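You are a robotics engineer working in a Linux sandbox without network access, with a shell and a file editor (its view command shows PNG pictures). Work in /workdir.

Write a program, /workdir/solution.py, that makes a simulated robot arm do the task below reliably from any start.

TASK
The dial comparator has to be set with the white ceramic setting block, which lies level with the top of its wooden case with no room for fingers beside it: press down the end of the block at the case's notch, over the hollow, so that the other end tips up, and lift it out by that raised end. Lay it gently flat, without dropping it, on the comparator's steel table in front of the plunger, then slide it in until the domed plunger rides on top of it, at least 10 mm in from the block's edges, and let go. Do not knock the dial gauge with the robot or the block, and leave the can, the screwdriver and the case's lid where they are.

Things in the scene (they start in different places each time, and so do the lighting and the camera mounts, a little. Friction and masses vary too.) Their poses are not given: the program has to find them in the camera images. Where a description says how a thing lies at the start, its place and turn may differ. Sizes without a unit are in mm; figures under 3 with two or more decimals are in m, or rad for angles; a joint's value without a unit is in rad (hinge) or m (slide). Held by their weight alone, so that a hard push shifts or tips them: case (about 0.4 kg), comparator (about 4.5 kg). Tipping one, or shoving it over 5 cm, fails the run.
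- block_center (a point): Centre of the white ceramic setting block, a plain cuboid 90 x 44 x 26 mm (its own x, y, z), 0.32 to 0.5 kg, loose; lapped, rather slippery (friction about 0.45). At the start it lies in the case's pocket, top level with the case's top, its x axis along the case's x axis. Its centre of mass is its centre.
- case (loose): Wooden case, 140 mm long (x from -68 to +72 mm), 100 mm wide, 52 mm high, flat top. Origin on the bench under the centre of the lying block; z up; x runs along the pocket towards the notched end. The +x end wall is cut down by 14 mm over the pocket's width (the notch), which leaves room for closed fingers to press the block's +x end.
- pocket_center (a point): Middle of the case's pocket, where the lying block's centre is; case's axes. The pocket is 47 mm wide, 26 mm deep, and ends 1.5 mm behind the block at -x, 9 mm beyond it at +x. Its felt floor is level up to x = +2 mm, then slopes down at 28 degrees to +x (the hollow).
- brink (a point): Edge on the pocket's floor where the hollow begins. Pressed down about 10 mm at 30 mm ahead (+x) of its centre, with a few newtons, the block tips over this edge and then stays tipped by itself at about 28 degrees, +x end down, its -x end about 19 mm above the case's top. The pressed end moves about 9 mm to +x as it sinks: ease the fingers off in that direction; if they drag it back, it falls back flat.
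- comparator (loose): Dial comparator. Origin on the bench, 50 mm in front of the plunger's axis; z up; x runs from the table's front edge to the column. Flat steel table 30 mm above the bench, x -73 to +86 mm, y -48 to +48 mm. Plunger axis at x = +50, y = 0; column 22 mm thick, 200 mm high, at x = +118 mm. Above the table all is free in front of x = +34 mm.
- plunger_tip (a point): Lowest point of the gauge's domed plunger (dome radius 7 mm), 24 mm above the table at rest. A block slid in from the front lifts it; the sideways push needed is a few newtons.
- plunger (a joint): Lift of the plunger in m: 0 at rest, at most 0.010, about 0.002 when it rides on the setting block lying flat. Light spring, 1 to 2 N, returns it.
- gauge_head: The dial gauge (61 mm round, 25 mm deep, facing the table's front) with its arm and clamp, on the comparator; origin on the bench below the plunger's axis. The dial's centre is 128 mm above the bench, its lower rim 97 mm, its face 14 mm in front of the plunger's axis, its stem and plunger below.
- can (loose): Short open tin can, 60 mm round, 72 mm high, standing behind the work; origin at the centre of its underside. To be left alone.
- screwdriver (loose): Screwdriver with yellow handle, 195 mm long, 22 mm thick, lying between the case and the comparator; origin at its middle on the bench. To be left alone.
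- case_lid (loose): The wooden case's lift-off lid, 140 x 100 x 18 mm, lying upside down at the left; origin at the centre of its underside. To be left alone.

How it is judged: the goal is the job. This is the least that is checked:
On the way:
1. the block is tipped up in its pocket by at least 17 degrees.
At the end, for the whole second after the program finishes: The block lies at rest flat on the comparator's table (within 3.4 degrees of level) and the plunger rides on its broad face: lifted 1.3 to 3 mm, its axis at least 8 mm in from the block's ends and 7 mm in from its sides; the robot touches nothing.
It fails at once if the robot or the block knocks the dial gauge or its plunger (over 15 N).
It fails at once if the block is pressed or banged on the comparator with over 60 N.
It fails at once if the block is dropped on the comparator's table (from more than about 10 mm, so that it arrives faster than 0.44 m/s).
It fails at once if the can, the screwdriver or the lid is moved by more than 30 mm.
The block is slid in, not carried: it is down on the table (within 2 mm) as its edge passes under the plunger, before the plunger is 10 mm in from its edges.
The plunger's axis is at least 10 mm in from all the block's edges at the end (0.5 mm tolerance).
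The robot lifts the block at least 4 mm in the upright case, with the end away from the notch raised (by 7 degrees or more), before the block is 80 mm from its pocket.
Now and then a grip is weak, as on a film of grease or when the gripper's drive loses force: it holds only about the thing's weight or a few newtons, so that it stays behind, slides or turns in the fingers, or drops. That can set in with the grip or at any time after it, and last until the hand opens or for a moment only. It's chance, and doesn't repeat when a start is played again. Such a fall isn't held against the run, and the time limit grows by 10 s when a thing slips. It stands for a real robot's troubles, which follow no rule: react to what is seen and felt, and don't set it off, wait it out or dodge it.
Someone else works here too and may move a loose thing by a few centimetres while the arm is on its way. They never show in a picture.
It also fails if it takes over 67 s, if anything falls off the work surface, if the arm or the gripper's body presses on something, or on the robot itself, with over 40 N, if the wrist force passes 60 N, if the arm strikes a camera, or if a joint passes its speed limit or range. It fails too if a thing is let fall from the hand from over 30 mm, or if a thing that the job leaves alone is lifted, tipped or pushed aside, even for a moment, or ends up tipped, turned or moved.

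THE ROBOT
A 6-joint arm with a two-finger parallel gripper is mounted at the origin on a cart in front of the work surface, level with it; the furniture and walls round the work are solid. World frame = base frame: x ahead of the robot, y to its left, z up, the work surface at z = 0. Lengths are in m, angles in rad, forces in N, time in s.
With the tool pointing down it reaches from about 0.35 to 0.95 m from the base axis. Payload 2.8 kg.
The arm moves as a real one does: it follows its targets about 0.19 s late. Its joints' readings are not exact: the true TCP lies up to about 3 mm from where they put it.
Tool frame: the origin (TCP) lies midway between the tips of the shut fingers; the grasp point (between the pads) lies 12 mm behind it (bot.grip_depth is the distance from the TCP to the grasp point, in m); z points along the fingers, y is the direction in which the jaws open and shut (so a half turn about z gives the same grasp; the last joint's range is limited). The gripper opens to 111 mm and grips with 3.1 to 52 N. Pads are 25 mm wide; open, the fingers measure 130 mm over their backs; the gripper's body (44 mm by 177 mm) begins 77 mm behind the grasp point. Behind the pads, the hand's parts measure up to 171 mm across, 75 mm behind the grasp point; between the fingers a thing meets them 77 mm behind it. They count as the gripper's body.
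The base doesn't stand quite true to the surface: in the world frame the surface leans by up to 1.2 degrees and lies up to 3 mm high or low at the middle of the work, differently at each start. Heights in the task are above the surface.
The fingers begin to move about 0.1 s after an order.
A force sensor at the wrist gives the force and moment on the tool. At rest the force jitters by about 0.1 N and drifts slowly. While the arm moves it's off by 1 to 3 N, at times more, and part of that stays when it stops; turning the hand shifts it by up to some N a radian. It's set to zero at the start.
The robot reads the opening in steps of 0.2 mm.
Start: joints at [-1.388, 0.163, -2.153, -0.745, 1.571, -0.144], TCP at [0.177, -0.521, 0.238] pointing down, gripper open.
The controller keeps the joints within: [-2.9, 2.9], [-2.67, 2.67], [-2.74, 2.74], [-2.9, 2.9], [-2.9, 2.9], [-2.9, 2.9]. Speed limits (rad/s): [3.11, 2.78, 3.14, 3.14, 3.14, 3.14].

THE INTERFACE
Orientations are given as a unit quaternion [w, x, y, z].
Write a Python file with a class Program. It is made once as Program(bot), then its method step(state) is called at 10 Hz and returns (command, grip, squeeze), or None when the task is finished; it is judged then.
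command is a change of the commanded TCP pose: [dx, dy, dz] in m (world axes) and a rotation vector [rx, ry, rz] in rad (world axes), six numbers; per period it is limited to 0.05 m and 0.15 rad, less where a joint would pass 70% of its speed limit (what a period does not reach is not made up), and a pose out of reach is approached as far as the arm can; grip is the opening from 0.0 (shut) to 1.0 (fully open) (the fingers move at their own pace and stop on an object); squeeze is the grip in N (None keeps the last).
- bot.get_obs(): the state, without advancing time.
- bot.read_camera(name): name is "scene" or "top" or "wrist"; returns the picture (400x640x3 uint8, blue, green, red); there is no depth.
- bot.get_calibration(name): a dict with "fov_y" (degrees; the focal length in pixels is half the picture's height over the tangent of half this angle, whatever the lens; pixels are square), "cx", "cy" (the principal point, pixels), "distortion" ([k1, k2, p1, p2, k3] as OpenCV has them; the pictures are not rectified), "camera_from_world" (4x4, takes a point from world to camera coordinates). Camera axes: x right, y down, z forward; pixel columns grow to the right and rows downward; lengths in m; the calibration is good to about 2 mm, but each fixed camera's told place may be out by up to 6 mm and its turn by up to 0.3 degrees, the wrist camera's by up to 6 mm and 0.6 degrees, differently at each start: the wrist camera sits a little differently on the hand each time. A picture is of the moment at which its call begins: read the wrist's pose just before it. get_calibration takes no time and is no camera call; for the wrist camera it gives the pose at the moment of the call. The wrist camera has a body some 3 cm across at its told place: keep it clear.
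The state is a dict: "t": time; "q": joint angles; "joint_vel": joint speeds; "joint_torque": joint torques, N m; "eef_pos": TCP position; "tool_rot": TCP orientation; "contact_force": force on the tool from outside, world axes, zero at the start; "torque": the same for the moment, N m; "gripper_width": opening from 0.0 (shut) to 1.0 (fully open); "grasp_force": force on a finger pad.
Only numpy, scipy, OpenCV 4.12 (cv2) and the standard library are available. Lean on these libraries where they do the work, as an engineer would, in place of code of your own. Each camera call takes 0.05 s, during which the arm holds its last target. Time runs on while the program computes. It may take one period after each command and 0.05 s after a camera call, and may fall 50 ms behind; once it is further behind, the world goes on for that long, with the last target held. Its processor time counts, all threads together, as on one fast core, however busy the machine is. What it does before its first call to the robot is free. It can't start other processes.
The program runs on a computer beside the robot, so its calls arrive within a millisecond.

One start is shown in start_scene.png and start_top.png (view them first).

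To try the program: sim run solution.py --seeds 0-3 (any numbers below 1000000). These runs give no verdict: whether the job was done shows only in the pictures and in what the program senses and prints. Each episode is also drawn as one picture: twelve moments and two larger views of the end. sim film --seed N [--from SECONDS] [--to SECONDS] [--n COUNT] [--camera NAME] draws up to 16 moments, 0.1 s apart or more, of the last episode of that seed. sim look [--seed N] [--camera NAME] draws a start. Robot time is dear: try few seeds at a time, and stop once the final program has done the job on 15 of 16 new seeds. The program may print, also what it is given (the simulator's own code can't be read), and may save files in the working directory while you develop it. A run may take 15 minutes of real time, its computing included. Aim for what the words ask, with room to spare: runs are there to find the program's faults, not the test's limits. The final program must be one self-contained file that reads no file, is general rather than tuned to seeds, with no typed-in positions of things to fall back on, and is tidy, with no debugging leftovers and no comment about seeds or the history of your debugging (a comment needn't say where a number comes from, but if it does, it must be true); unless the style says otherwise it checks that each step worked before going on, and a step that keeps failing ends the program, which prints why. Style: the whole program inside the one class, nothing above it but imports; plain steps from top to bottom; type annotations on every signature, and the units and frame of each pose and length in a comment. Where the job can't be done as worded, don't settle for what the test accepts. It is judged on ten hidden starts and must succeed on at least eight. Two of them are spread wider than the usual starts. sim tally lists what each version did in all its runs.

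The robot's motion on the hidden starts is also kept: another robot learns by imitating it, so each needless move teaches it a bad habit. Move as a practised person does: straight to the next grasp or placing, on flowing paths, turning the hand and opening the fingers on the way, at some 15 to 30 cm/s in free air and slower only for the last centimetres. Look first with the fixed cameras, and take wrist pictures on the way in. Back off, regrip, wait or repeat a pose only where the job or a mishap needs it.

View /workdir/start_scene.png

View /workdir/start_top.png

```bash
cd /workdir; ls -la; sim --help; sim run --help; sim look --help; sim film --help; nproc; python3 -c "import cv2,scipy,numpy;print(cv2.__version__,scipy.__version__,numpy.__version__)"
```

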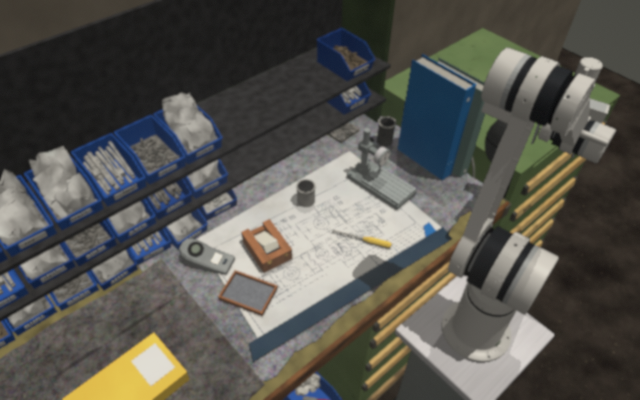

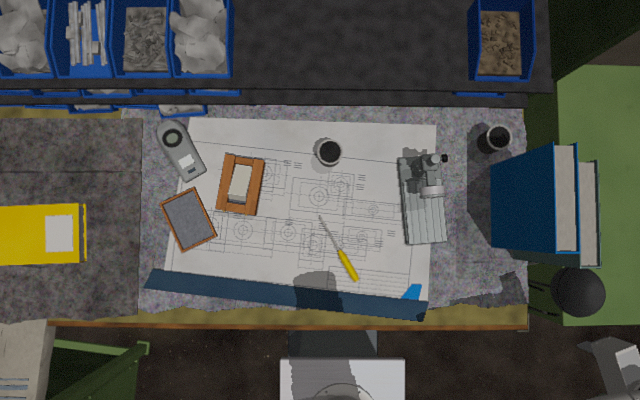

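```text
total 772
drwxr-xr-x  3 agent agent   4096 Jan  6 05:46 .
drwxr-xr-x 23 root  root    4096 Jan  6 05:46 ..
drwxr-xr-x  2 agent agent   4096 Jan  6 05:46 pics
-rw-r--r--  1 agent agent 337196 Jan  1  1970 start_scene.png
-rw-r--r--  1 agent agent 434657 Jan  1  1970 start_top.png
usage: sim [-h] {run,look,film,tally} ...

positional arguments:
  {run,look,film,tally}

options:
  -h, --help            show this help message and exit
usage: sim run [-h] [--seeds SEEDS] [--film] program

positional arguments:
  program

options:
  -h, --help     show this help message and exit
  --seeds SEEDS
  --film
usage: sim look [-h] [--seed SEED] [--camera CAMERA]

options:
  -h, --help       show this help message and exit
  --seed SEED
  --camera CAMERA
usage: sim film [-h] [--seed SEED] [--from START] [--to STOP] [--n N]
                [--camera CAMERA]

options:
  -h, --help       show this help message and exit
  --seed SEED
  --from START
  --to STOP
  --n N
  --camera CAMERA
4
4.12.0 1.16.1 2.3.5
```

```bash
cd /workdir; for s in 0 1 2 3 4 5 6 7; do sim look --seed $s --camera top; done; sim look --seed 0 --camera wrist; sim look --seed 0 --camera scene; ls pics
```

```text
picture: /workdir/pics/look_1.png
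picture: /workdir/pics/look_2.png
picture: /workdir/pics/look_3.png
picture: /workdir/pics/look_4.png
picture: /workdir/pics/look_5.png
picture: /workdir/pics/look_6.png
picture: /workdir/pics/look_7.png
picture: /workdir/pics/look_8.png
picture: /workdir/pics/look_9.png
picture: /workdir/pics/look_10.png
look_1.png
look_10.png
look_2.png
look_3.png
look_4.png
look_5.png
look_6.png
look_7.png
look_8.png
look_9.png
```

```bash
cd /workdir; python3 -c "
import cv2,numpy as np
im=[cv2.resize(cv2.imread(f'pics/look_{i}.png')[80:340,120:520],None,fx=2,fy=2,interpolation=cv2.INTER_CUBIC) for i in range(1,9)]
cv2.imwrite('m.png',np.vstack([np.hstack(im[i:i+2]) for i in range(0,8,2)]))"
```

View /workdir/m.png

View /workdir/pics/look_9.png

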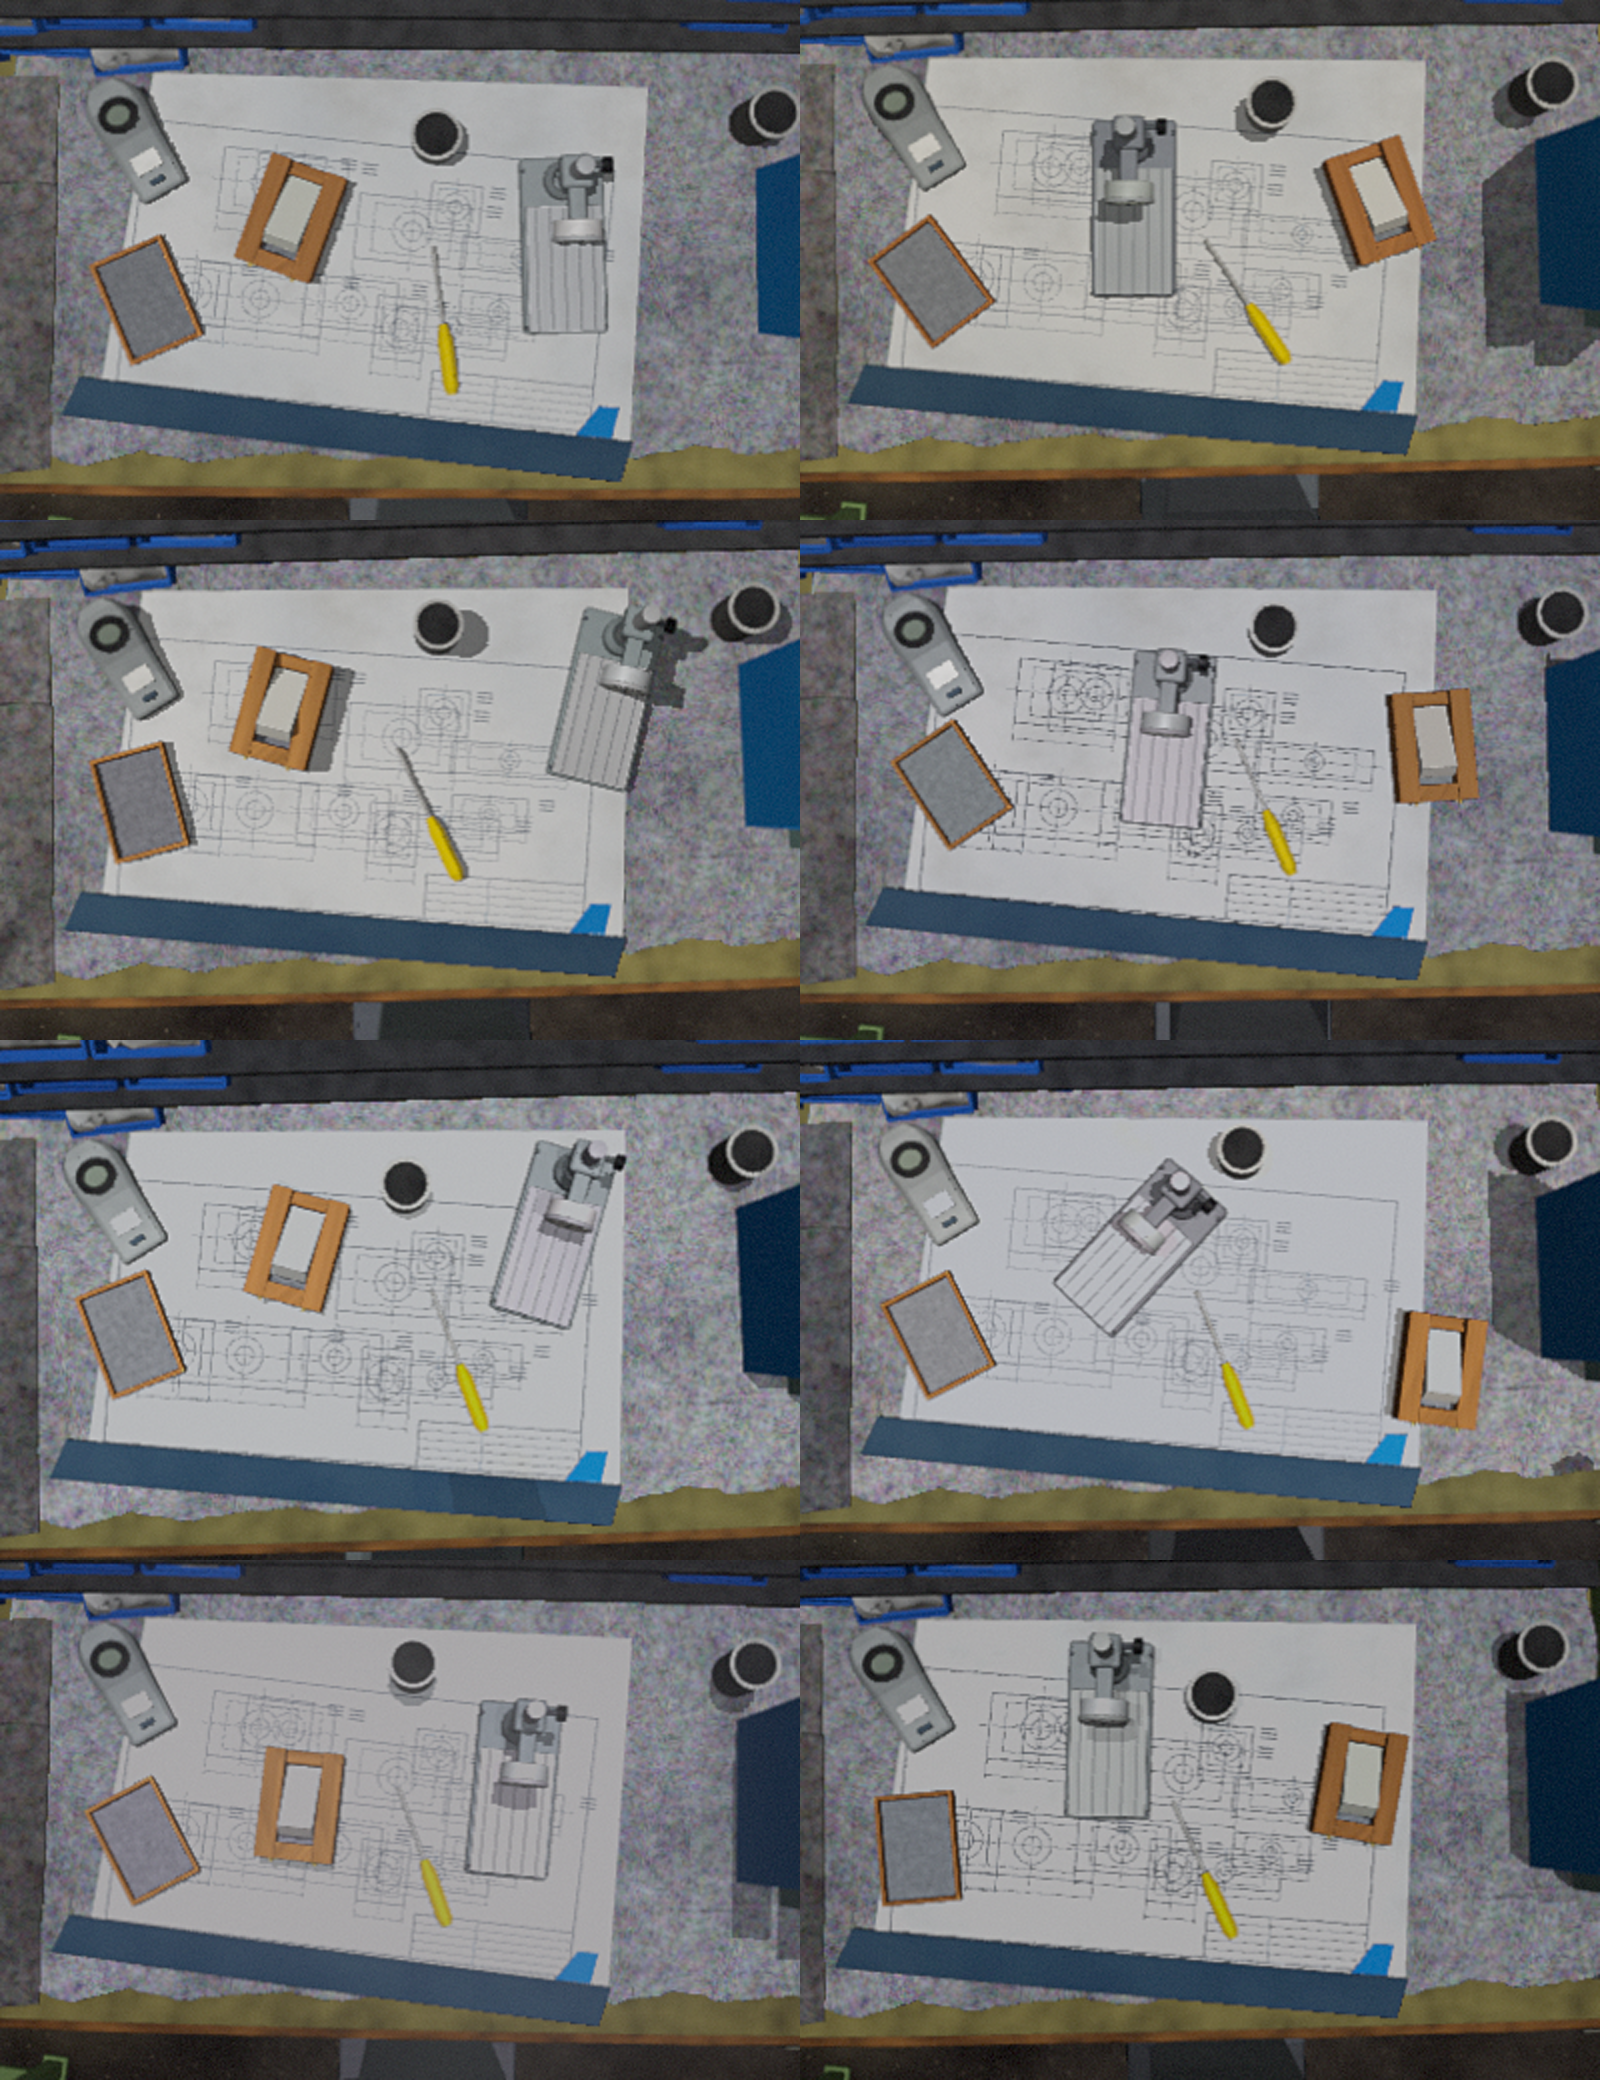

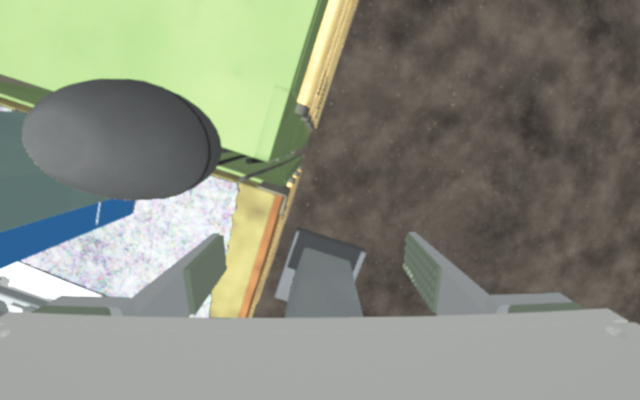

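```bash
cd /workdir; mkdir -p dev data; cat > dev/probe0.py <<'E'
import numpy as np, pickle, os, time
class Program:
    def __init__(s,bot): s.bot=bot
    def step(s,st):
        d={'st':st}
        for n in ('top','scene','wrist'):
            d[n]=(s.bot.get_calibration(n),s.bot.read_camera(n))
        k=len([f for f in os.listdir('/workdir/data') if f.startswith('start')])
        pickle.dump(d,open(f'/workdir/data/start{k}.pkl','wb'))
        if k==0:
            np.set_printoptions(precision=4,suppress=True)
            print(st,s.bot.grip_depth,[a for a in dir(s.bot) if a[0]!='_'])
            for n in ('top','scene','wrist'): print(n,d[n][0],np.linalg.inv(d[n][0]['camera_from_world']))
        return None
E
sim run dev/probe0.py --seeds 0-0; ls data
```

```text
seed 0: ran (1.45 s)
  peaks (forces smoothed over 0.04 s; joint_speed as a share of its limit): {'wrist_N': 0.02, 'joint_speed': 0.0}
  printed:
    {'t': 0.0, 'q': array([-1.3884,  0.1631, -2.1538, -0.7445,  1.5708, -0.1445]), 'joint_vel': array([ 0.0014, -0.0011, -0.0037, -0.0027, -0.003 , -0.0002]), 'joint_torque': array([ -0.1111, -22.5701,  16.7685,  -4.3758,   0.0025,   0.0016]), 'eef_pos': array([ 0.1765, -0.5205,  0.2379]), 'tool_rot': array([-0.0005,  0.8127, -0.5826, -0.0006]), 'contact_force': array([0., 0., 0.]), 'torque': array([-0.0001, -0.0012,  0.0007]), 'grasp_force': 0.0, 'gripper_width': 0.9998377793799567} 0.0115 ['PlanningError', 'get_calibration', 'get_obs', 'grip_depth', 'read_camera']
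    top {'fov_y': 41.0928931845007, 'cx': 321.0668771426229, 'cy': 189.45619894646939, 'distortion': array([-0.0752,  0.    ,  0.    ,  0.    ,  0.    ]), 'camera_from_world': array([[ 0.0027, -1.    , -0.0095,  0.0745],
           [-0.9979, -0.0021, -0.0649,  0.5833],
           [ 0.0649,  0.0097, -0.9978,  1.3427],
           [ 0.    ,  0.    ,  0.    ,  1.    ]])} [[ 0.0027 -0.9979  0.0649  0.4948]
     [-1.     -0.0021  0.0097  0.0626]
     [-0.0095 -0.0649 -0.9978  1.3784]
     [ 0.      0.      0.      1.    ]]
    scene {'fov_y': 41.64928869654129, 'cx': 317.84609055748325, 'cy': 204.06869430958477, 'distortion': array([-0.0054,  0.    ,  0.    ,  0.    ,  0.    ]), 'camera_from_world': array([[-0.701 , -0.7127, -0.0257,  0.4158],
           [-0.5309,  0.5456, -0.6485,  0.3036],
           [ 0.4762, -0.4409, -0.7608,  1.4487],
           [ 0.    ,  0.    ,  0.    ,  1.    ]])} [[-0.701  -0.5309  0.4762 -0.2372]
     [-0.7127  0.5456 -0.4409  0.7695]
     [-0.0257 -0.6485 -0.7608  1.3098]
     [ 0.      0.      0.      1.    ]]
    wrist {'fov_y': 71.5037401979663, 'cx': 320.82714082669276, 'cy': 203.73161919952008, 'distortion': array([-0.0501,  0.    ,  0.    ,  0.    ,  0.    ]), 'camera_from_world': array([[-0.9465, -0.3226,  0.0001, -0.0061],
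           [-0.3133,  0.9195,  0.2374,  0.5035],
           [-0.0767,  0.2247, -0.9714,  0.5343],
           [ 0.    ,  0.    ,  0.    ,  1.    ]])} [[-0.9465 -0.3133 -0.0767  0.193 ]
     [-0.3226  0.9195  0.2247 -0.585 ]
     [ 0.0001  0.2374 -0.9714  0.3995]
     [ 0.      0.      0.      1.    ]]
1 run
start0.pkl
```

```bash
cd /workdir; cat > dev/lib.py <<'E'
import numpy as np, cv2, pickle
np.set_printoptions(precision=4,suppress=True,linewidth=160)
def K(c):
    f=200/np.tan(np.radians(c['fov_y'])/2); return np.array([[f,0,c['cx']],[0,f,c['cy']],[0,0,1]])
def ray(c,uv):
    n=cv2.undistortPoints(np.array(uv,float).reshape(-1,1,2),K(c),np.array(c['distortion'])).reshape(-1,2)
    T=np.linalg.inv(c['camera_from_world']); d=np.c_[n,np.ones(len(n))]@T[:3,:3].T
    return T[:3,3],d
def onz(c,uv,z):
    o,d=ray(c,uv); return o+d*((z-o[2])/d[:,2:])
def tri(obs):
    A=np.zeros((3,3));b=np.zeros(3)
    for c,uv in obs:
        o,d=ray(c,uv); d=d[0]/np.linalg.norm(d[0]); P=np.eye(3)-np.outer(d,d);A+=P;b+=P@o
    return np.linalg.solve(A,b)
def proj(c,P):
    T=np.array(c['camera_from_world']); p=np.array(P,float).reshape(-1,3)@T[:3,:3].T+T[:3,3]
    return cv2.projectPoints(p,np.zeros(3),np.zeros(3),K(c),np.array(c['distortion']))[0].reshape(-1,2)
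E
python3 -c "
from dev.lib import *
d=pickle.load(open('data/start0.pkl','rb'))
cv2.imwrite('m.png',np.vstack([cv2.resize(d[n][1],None,fx=2,fy=2,interpolation=cv2.INTER_CUBIC) for n in ('top','scene')]))
t=d['top'][0]
print(onz(t,[(266,188)],.052),onz(t,[(382,245),(423,245),(380,160)],.03))
"
```

View /workdir/m.png

```text
[[0.5844 0.213  0.052 ]] [[ 0.4427 -0.078   0.03  ]
 [ 0.4427 -0.1815  0.03  ]
 [ 0.6578 -0.0739  0.03  ]]
```

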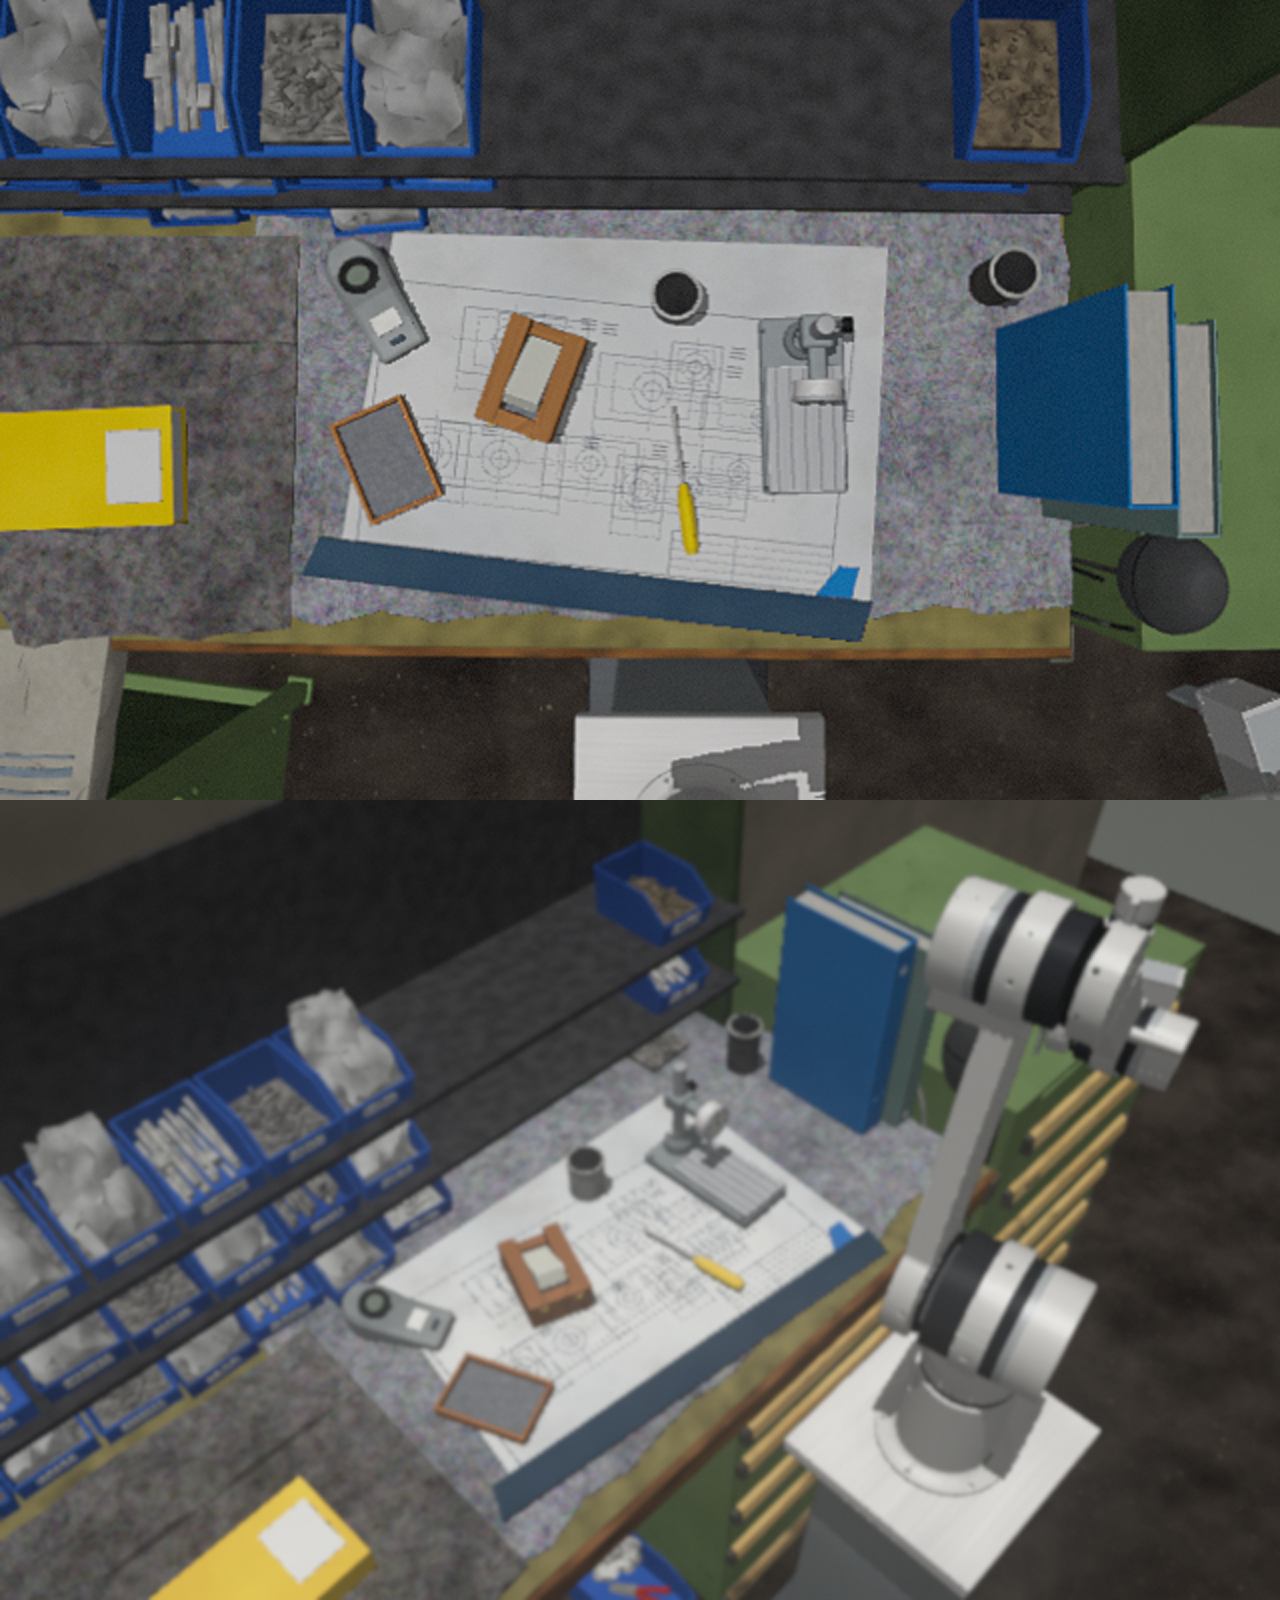

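```bash
cd /workdir; python3 -c "
from dev.lib import *
d=pickle.load(open('data/start0.pkl','rb'))
t,s,w=[d[n][0] for n in ('top','scene','wrist')]
print('lamp',tri([(t,(586,292)),(w,(122,138))]))
print('book',tri([(t,(565,253)),(s,(453,77))]),tri([(t,(563,144)),(s,(394,50))]),onz(t,[(499,246)],0))
print('shelf',tri([(t,(560,91)),(s,(371,56))]),tri([(t,(535,105)),(s,(370,90))]))
print('col',tri([(t,(412.5,162)),(s,(340,134))]))
"
cat > dev/probe1.py <<'E'
import numpy as np, pickle
from scipy.spatial.transform import Rotation as R
def rot(yaw,lean=0): return R.from_euler('z',yaw,degrees=True)*R.from_euler('y',180+lean,degrees=True)*R.from_euler('z',180,degrees=True)
class Program:
    def __init__(s,bot): s.bot=bot; s.g=None; s.log=[]; s.pics=[]
    def step(s,st):
        s.st=st
        if s.g is None:
            s.p=st['eef_pos'].copy(); s.r=R.from_quat(st['tool_rot'],scalar_first=True); s.g=s.run(); s.grip=1.
        s.log.append((st,s.p.copy(),s.r.as_matrix()))
        c=next(s.g,None)
        if c is None: pickle.dump((s.log,s.pics),open('/workdir/data/p1.pkl','wb'))
        return c
    def mv(s,p,r,T,hold=4):
        p0=s.p.copy(); r0=s.r; v=(r*r0.inv()).as_rotvec(); n=int(T*10)
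        for i in list(range(1,n+1))+[n]*hold:
            u=i/n; u=u*u*(3-2*u); pp=p0+u*(np.array(p)-p0); rr=R.from_rotvec(v*u)*r0
            c=np.r_[pp-s.p,(rr*s.r.inv()).as_rotvec()]; s.p=pp; s.r=rr
            yield c,s.grip,20
    def pic(s,n='wrist'): s.pics.append((s.bot.get_obs(),s.bot.get_calibration(n),s.bot.read_camera(n)))
    def run(s):
        s.pic()
        yield from s.mv([.33,-.22,.24],rot(-30),1.6,0)
        yield from s.mv([.40,-.13,.16],rot(0),1.); s.pic()
        yield from s.mv([.45,-.13,.10],rot(0),.8); s.pic()
        yield from s.mv([.46,-.05,.16],rot(-10,-15),.8); s.pic()
        s.grip=0
        yield from s.mv([.54,.22,.16],rot(-20),1.6); s.pic()
        yield from s.mv([.555,.222,.08],rot(-20),.8); s.pic()
        s.grip=.4
        yield from s.mv([.45,.05,.16],rot(-100),1.6,0)
        yield from s.mv([.44,-.05,.16],rot(-150,28),1.4); s.pic(); s.pic('top'); s.pic('scene')
        yield from s.mv([.46,-.13,.09],rot(-165,28),.8); s.pic()
E
python3 -c "
from dev.probe1 import *
print(rot(0).as_matrix().round(2),rot(180,28).as_matrix().round(2))"
```

```text
lamp [ 0.3428 -0.5309  0.1749]
book [ 0.4328 -0.4079  0.3514] [ 0.6505 -0.4051  0.3496] [[ 0.4388 -0.3847  0.    ]]
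shelf [ 0.7831 -0.451   0.2441] [ 0.7839 -0.4549  0.0954]
col [ 0.6317 -0.1359  0.1801]
[[ 1.  0.  0.]
 [ 0. -1.  0.]
 [ 0.  0. -1.]] [[-0.88  0.    0.47]
 [-0.    1.   -0.  ]
 [-0.47 -0.   -0.88]]
```

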